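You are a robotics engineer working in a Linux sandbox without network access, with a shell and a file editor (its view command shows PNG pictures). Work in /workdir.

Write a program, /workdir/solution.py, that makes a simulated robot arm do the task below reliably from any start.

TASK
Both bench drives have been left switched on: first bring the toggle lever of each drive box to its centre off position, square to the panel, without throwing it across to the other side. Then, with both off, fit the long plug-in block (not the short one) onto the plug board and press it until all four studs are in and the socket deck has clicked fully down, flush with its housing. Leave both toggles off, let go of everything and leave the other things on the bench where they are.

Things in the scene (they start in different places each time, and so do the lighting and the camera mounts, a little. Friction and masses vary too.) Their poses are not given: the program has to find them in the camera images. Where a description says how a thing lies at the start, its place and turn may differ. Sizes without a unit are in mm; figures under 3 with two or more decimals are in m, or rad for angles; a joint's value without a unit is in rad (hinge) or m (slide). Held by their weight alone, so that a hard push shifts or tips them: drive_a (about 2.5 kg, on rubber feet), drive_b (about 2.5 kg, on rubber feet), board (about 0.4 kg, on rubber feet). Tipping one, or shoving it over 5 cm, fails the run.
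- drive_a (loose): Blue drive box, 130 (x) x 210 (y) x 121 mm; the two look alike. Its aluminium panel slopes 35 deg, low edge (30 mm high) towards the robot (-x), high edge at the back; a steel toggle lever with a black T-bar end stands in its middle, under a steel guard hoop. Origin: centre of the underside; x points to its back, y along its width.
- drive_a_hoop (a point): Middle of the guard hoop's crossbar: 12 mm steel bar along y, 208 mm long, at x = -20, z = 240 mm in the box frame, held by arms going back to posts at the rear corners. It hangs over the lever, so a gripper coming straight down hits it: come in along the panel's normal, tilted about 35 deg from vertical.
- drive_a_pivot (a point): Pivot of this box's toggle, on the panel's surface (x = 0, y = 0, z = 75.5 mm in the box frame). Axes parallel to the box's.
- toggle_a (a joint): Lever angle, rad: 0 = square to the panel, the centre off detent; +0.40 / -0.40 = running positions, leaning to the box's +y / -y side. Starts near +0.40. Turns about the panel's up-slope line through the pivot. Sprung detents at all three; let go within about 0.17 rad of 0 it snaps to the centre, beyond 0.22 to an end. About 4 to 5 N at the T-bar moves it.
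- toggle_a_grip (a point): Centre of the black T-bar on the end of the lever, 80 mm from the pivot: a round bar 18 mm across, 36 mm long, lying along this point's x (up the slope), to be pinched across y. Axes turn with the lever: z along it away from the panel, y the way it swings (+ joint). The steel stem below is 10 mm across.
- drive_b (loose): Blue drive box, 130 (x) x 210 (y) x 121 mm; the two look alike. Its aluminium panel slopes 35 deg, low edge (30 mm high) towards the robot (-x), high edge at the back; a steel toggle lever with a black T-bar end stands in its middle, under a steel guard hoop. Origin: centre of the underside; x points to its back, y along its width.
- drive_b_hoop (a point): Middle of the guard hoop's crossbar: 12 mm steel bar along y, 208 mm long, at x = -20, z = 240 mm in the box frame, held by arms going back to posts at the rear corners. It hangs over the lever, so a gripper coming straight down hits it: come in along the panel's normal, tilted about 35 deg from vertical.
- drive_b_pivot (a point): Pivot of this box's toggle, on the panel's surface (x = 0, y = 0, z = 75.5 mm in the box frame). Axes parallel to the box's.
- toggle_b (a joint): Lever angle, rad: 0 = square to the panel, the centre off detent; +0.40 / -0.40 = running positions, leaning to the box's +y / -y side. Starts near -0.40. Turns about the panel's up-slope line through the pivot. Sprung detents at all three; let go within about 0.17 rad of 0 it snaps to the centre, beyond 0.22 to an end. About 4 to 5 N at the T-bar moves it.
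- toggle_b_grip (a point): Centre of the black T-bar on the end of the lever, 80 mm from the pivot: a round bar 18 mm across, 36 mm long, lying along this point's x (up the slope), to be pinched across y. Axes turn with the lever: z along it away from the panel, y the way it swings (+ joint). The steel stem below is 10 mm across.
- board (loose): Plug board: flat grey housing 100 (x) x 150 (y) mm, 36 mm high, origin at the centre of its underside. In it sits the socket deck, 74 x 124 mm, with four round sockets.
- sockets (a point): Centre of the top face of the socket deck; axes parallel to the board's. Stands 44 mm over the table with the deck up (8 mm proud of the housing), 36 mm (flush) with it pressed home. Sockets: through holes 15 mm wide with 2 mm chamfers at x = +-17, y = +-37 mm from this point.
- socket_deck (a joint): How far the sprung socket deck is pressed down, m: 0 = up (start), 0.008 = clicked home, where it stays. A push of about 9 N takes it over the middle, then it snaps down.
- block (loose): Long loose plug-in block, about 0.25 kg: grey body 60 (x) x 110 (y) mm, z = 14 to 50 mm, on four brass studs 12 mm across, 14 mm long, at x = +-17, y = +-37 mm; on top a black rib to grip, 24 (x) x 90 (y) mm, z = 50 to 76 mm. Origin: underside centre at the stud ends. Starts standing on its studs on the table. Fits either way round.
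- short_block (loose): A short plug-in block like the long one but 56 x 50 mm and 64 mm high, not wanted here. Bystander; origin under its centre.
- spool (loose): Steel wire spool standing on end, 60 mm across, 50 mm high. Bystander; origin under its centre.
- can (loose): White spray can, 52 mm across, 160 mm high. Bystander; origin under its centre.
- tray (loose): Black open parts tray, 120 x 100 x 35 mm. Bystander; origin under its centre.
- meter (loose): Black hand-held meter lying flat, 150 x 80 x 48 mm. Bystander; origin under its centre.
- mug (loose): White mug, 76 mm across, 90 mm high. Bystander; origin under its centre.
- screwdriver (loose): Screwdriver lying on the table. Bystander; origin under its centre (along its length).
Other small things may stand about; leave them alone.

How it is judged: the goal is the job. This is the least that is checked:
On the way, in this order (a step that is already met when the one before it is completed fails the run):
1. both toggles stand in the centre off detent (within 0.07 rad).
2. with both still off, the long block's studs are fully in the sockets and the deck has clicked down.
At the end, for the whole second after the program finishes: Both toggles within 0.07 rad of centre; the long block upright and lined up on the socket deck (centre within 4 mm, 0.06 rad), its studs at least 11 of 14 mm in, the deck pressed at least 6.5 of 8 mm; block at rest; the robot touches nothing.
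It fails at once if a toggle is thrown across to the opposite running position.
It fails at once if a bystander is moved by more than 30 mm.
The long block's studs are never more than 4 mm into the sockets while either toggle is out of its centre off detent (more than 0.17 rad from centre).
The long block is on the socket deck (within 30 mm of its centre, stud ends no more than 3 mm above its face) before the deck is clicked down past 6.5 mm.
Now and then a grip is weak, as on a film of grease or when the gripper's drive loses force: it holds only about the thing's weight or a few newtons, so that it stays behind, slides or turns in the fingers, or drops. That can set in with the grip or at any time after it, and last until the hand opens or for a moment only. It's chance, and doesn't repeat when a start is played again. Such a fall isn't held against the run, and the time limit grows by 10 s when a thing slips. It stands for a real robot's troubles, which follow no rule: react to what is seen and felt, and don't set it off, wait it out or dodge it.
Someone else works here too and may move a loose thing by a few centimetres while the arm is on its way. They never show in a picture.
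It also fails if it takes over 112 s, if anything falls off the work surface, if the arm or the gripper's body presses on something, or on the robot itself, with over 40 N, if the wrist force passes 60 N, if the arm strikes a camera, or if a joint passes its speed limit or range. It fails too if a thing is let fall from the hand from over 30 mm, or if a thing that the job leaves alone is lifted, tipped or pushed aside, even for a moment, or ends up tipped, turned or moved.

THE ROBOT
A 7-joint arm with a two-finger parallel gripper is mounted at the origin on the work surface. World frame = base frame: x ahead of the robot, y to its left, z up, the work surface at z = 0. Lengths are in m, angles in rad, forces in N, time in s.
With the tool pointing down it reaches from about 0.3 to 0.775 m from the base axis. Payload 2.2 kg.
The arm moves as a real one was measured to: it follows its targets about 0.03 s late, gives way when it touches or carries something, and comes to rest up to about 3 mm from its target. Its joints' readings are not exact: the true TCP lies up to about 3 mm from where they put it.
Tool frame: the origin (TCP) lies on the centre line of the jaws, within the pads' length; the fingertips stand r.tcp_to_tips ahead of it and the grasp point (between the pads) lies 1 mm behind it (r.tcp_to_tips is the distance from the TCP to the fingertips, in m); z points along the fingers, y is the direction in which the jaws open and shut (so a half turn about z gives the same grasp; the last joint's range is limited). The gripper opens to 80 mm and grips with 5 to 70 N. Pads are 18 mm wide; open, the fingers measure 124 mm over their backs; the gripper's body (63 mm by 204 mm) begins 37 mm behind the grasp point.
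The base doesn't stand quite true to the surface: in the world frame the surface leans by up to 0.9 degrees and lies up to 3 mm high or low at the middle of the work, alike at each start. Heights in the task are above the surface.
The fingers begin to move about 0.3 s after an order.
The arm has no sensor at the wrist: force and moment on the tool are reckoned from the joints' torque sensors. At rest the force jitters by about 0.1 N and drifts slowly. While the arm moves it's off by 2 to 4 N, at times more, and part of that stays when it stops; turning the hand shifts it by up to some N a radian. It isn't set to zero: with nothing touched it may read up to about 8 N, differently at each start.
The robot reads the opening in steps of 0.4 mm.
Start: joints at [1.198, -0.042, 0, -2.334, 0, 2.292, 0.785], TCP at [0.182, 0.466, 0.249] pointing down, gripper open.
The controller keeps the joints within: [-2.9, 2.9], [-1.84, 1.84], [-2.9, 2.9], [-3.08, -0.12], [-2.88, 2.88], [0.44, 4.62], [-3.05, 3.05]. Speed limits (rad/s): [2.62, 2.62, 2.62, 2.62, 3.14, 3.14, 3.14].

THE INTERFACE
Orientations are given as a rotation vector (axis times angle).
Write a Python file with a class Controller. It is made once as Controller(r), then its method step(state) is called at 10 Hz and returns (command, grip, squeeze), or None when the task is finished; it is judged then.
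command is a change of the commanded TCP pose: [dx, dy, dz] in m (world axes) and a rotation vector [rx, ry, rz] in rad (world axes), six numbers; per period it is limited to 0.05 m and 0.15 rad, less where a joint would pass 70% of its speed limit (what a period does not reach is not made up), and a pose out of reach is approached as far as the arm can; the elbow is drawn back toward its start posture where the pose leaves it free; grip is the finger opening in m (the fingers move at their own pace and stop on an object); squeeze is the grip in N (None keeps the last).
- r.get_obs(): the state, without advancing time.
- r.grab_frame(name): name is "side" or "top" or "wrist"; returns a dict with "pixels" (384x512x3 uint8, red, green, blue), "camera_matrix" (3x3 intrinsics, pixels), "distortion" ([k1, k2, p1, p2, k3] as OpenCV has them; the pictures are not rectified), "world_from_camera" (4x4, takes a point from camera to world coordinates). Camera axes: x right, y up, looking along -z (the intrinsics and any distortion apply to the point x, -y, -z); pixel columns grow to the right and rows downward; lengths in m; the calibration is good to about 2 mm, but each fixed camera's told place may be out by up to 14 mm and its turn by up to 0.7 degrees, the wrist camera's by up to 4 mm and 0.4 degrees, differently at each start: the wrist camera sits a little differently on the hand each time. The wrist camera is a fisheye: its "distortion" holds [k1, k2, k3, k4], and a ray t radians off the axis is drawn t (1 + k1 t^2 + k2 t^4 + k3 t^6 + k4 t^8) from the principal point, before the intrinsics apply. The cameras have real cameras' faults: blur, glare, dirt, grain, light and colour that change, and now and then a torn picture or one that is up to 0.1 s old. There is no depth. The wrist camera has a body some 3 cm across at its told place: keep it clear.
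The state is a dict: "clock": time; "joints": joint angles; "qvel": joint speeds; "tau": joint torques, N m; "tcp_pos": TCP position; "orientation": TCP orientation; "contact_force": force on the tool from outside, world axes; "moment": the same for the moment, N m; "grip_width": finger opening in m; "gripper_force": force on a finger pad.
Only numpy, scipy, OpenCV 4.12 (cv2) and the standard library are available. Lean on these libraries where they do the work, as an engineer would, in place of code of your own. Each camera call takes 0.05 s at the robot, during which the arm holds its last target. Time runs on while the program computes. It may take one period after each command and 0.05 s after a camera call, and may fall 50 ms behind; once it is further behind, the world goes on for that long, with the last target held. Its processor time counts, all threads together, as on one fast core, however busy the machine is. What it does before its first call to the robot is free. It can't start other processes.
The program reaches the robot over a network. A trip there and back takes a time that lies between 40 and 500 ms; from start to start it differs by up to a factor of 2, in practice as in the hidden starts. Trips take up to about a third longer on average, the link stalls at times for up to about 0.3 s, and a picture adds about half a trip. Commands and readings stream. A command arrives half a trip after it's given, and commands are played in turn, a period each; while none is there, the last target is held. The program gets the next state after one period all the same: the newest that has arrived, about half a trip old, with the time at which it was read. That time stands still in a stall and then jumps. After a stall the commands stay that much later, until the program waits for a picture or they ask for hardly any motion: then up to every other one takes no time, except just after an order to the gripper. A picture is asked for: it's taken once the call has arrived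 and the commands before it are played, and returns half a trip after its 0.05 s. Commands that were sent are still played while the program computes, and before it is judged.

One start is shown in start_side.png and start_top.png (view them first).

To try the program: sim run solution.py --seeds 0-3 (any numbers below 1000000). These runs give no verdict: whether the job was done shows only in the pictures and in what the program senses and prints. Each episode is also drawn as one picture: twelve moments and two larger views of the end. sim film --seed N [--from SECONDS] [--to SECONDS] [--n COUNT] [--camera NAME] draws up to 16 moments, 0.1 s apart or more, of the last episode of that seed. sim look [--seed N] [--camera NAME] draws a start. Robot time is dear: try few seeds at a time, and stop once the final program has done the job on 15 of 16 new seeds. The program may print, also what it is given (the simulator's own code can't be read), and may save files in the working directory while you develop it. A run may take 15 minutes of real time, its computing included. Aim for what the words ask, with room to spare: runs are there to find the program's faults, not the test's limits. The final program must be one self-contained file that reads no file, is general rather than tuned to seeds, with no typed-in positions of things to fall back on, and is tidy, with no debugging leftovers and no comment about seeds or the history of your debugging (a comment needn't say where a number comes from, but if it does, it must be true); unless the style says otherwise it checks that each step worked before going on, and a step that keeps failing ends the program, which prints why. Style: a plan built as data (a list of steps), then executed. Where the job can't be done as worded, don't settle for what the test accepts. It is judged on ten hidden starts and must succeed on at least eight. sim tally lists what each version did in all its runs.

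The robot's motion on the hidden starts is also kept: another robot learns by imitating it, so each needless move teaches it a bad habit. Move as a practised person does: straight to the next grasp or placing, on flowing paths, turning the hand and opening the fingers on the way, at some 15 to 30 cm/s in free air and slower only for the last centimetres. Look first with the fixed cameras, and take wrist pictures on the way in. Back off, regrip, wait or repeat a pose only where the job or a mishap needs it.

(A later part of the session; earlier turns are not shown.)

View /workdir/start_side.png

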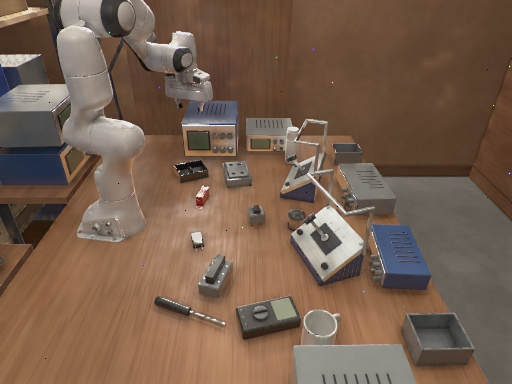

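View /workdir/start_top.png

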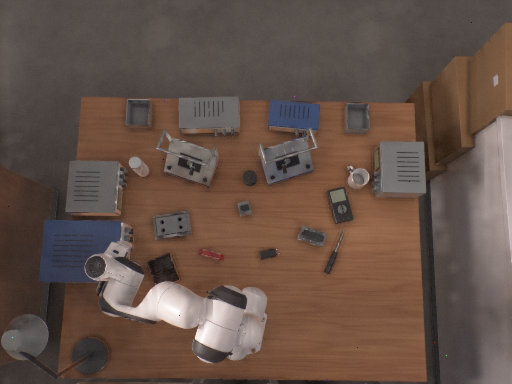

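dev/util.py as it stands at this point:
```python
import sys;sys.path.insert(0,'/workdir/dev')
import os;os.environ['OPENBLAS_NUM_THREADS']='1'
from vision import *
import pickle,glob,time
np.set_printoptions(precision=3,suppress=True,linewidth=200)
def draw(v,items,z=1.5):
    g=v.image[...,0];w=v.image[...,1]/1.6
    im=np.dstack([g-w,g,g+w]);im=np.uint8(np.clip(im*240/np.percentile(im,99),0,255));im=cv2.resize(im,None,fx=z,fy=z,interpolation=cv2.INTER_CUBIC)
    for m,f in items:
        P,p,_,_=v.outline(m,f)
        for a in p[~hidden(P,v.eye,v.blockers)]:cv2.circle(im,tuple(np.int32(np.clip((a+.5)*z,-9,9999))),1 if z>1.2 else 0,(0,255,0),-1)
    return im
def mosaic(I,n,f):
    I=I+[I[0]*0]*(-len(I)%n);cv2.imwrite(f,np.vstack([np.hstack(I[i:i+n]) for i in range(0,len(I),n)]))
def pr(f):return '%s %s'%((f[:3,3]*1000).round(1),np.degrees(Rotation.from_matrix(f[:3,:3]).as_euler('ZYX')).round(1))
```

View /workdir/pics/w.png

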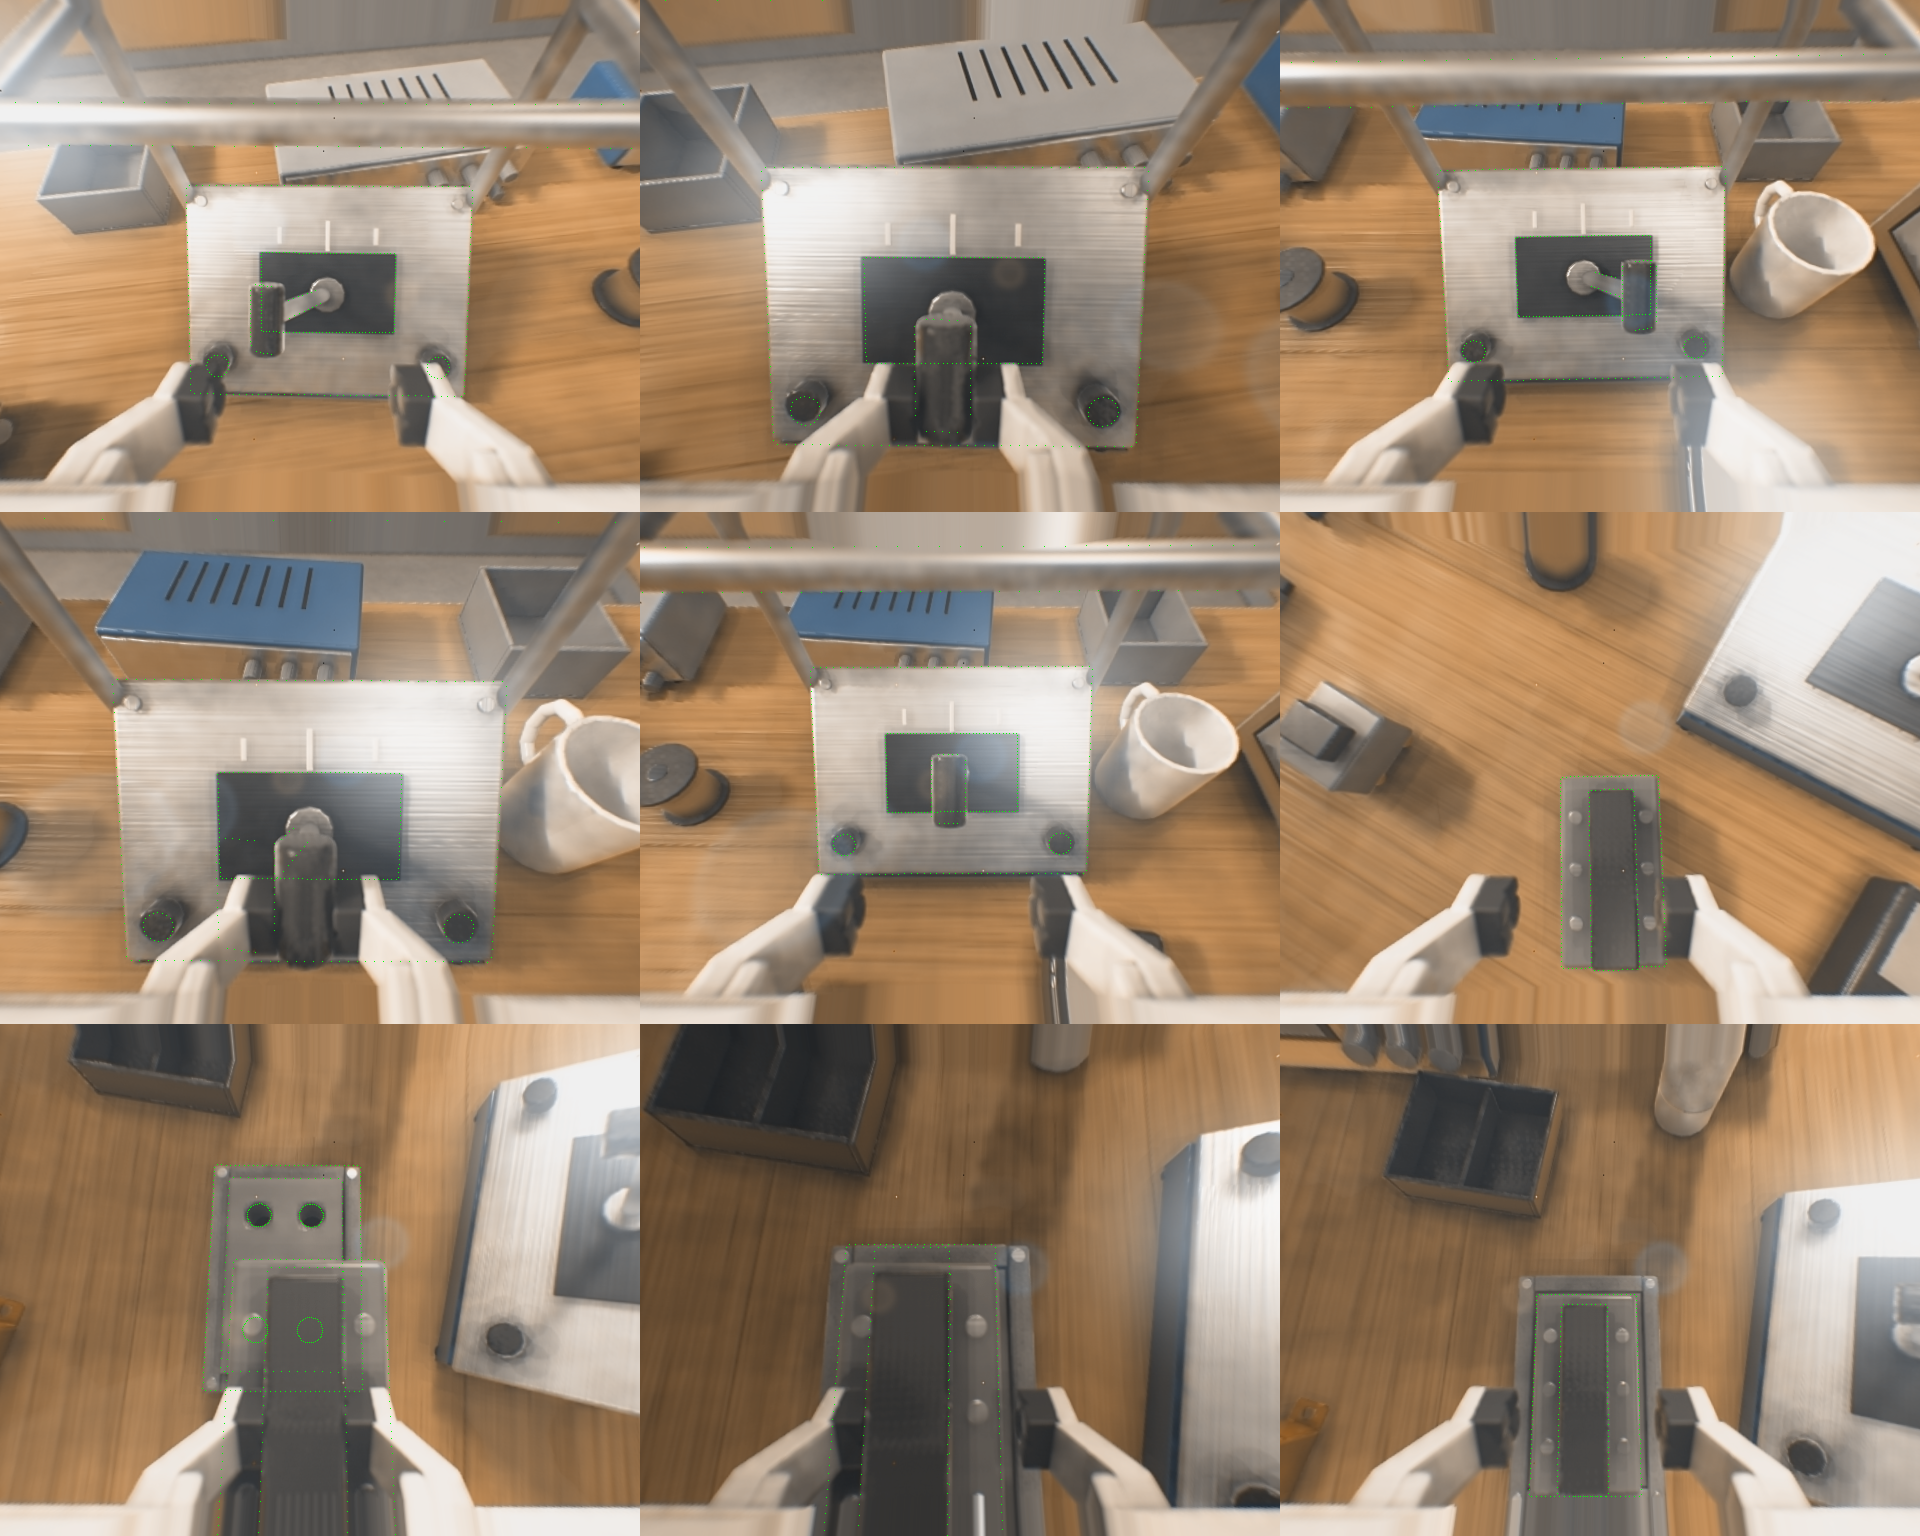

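```bash
cd /workdir; cat > dev/h.py <<'E'
from util import *
R=pickle.load(open(sorted(glob.glob('data/r_*'))[0],'rb'))
I=[]
def rect(v,f,z,hx=55,hy=80):
    y,x=np.mgrid[hy:-hy:-.2,-hx:hx:.2];P=np.c_[x.ravel(),y.ravel(),np.full(x.size,z)]*MM
    m=np.float32(v.project(apply(f,P)).reshape(*x.shape,2));g=cv2.remap(v.image[...,0].copy(),m,None,cv2.INTER_CUBIC)
    g=cv2.cvtColor(np.uint8(np.clip(g*250/np.percentile(g,99.5),0,255)),cv2.COLOR_GRAY2BGR)
    for a in(-22,22):
        for b in(-30,0,30):
            if z>45:cv2.circle(g,((a+hx)*5,(hy-b)*5),17,(0,255,0),1)
    for a in(-44,44):
        for b in(-69,69):
            if z<45:cv2.circle(g,((a+hx)*5,(hy-b)*5),17,(0,255,0),1)
    return g
for i,k,z in((8,'block',51),(11,'block',51),(9,'block',51),(9,'board',37)):
    F=[x for x in R['fits'] if x[0]==i and x[1]==k][0];v=View(R['fr'][i][1],True);I.append(rect(v,F[3][1],z))
log,fr=pickle.load(open('data/explore.pkl','rb'));v=View(fr[17][1],True)
I.append(rect(v,v.fit(FINE['block'],pose((.5229,-.0724,.0023),(0,0,1.065)),[.01,.01,.01,.012,.012,.1])[1],51))
I.append(cv2.resize(cv2.convertScaleAbs(R['fr'][9][1]['pixels'][110:384,150:338,::-1],alpha=1.5),(550,800),interpolation=cv2.INTER_CUBIC))
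mosaic(I,3,'pics/w.png')
E
python3 dev/h.py
```

View /workdir/pics/w.png

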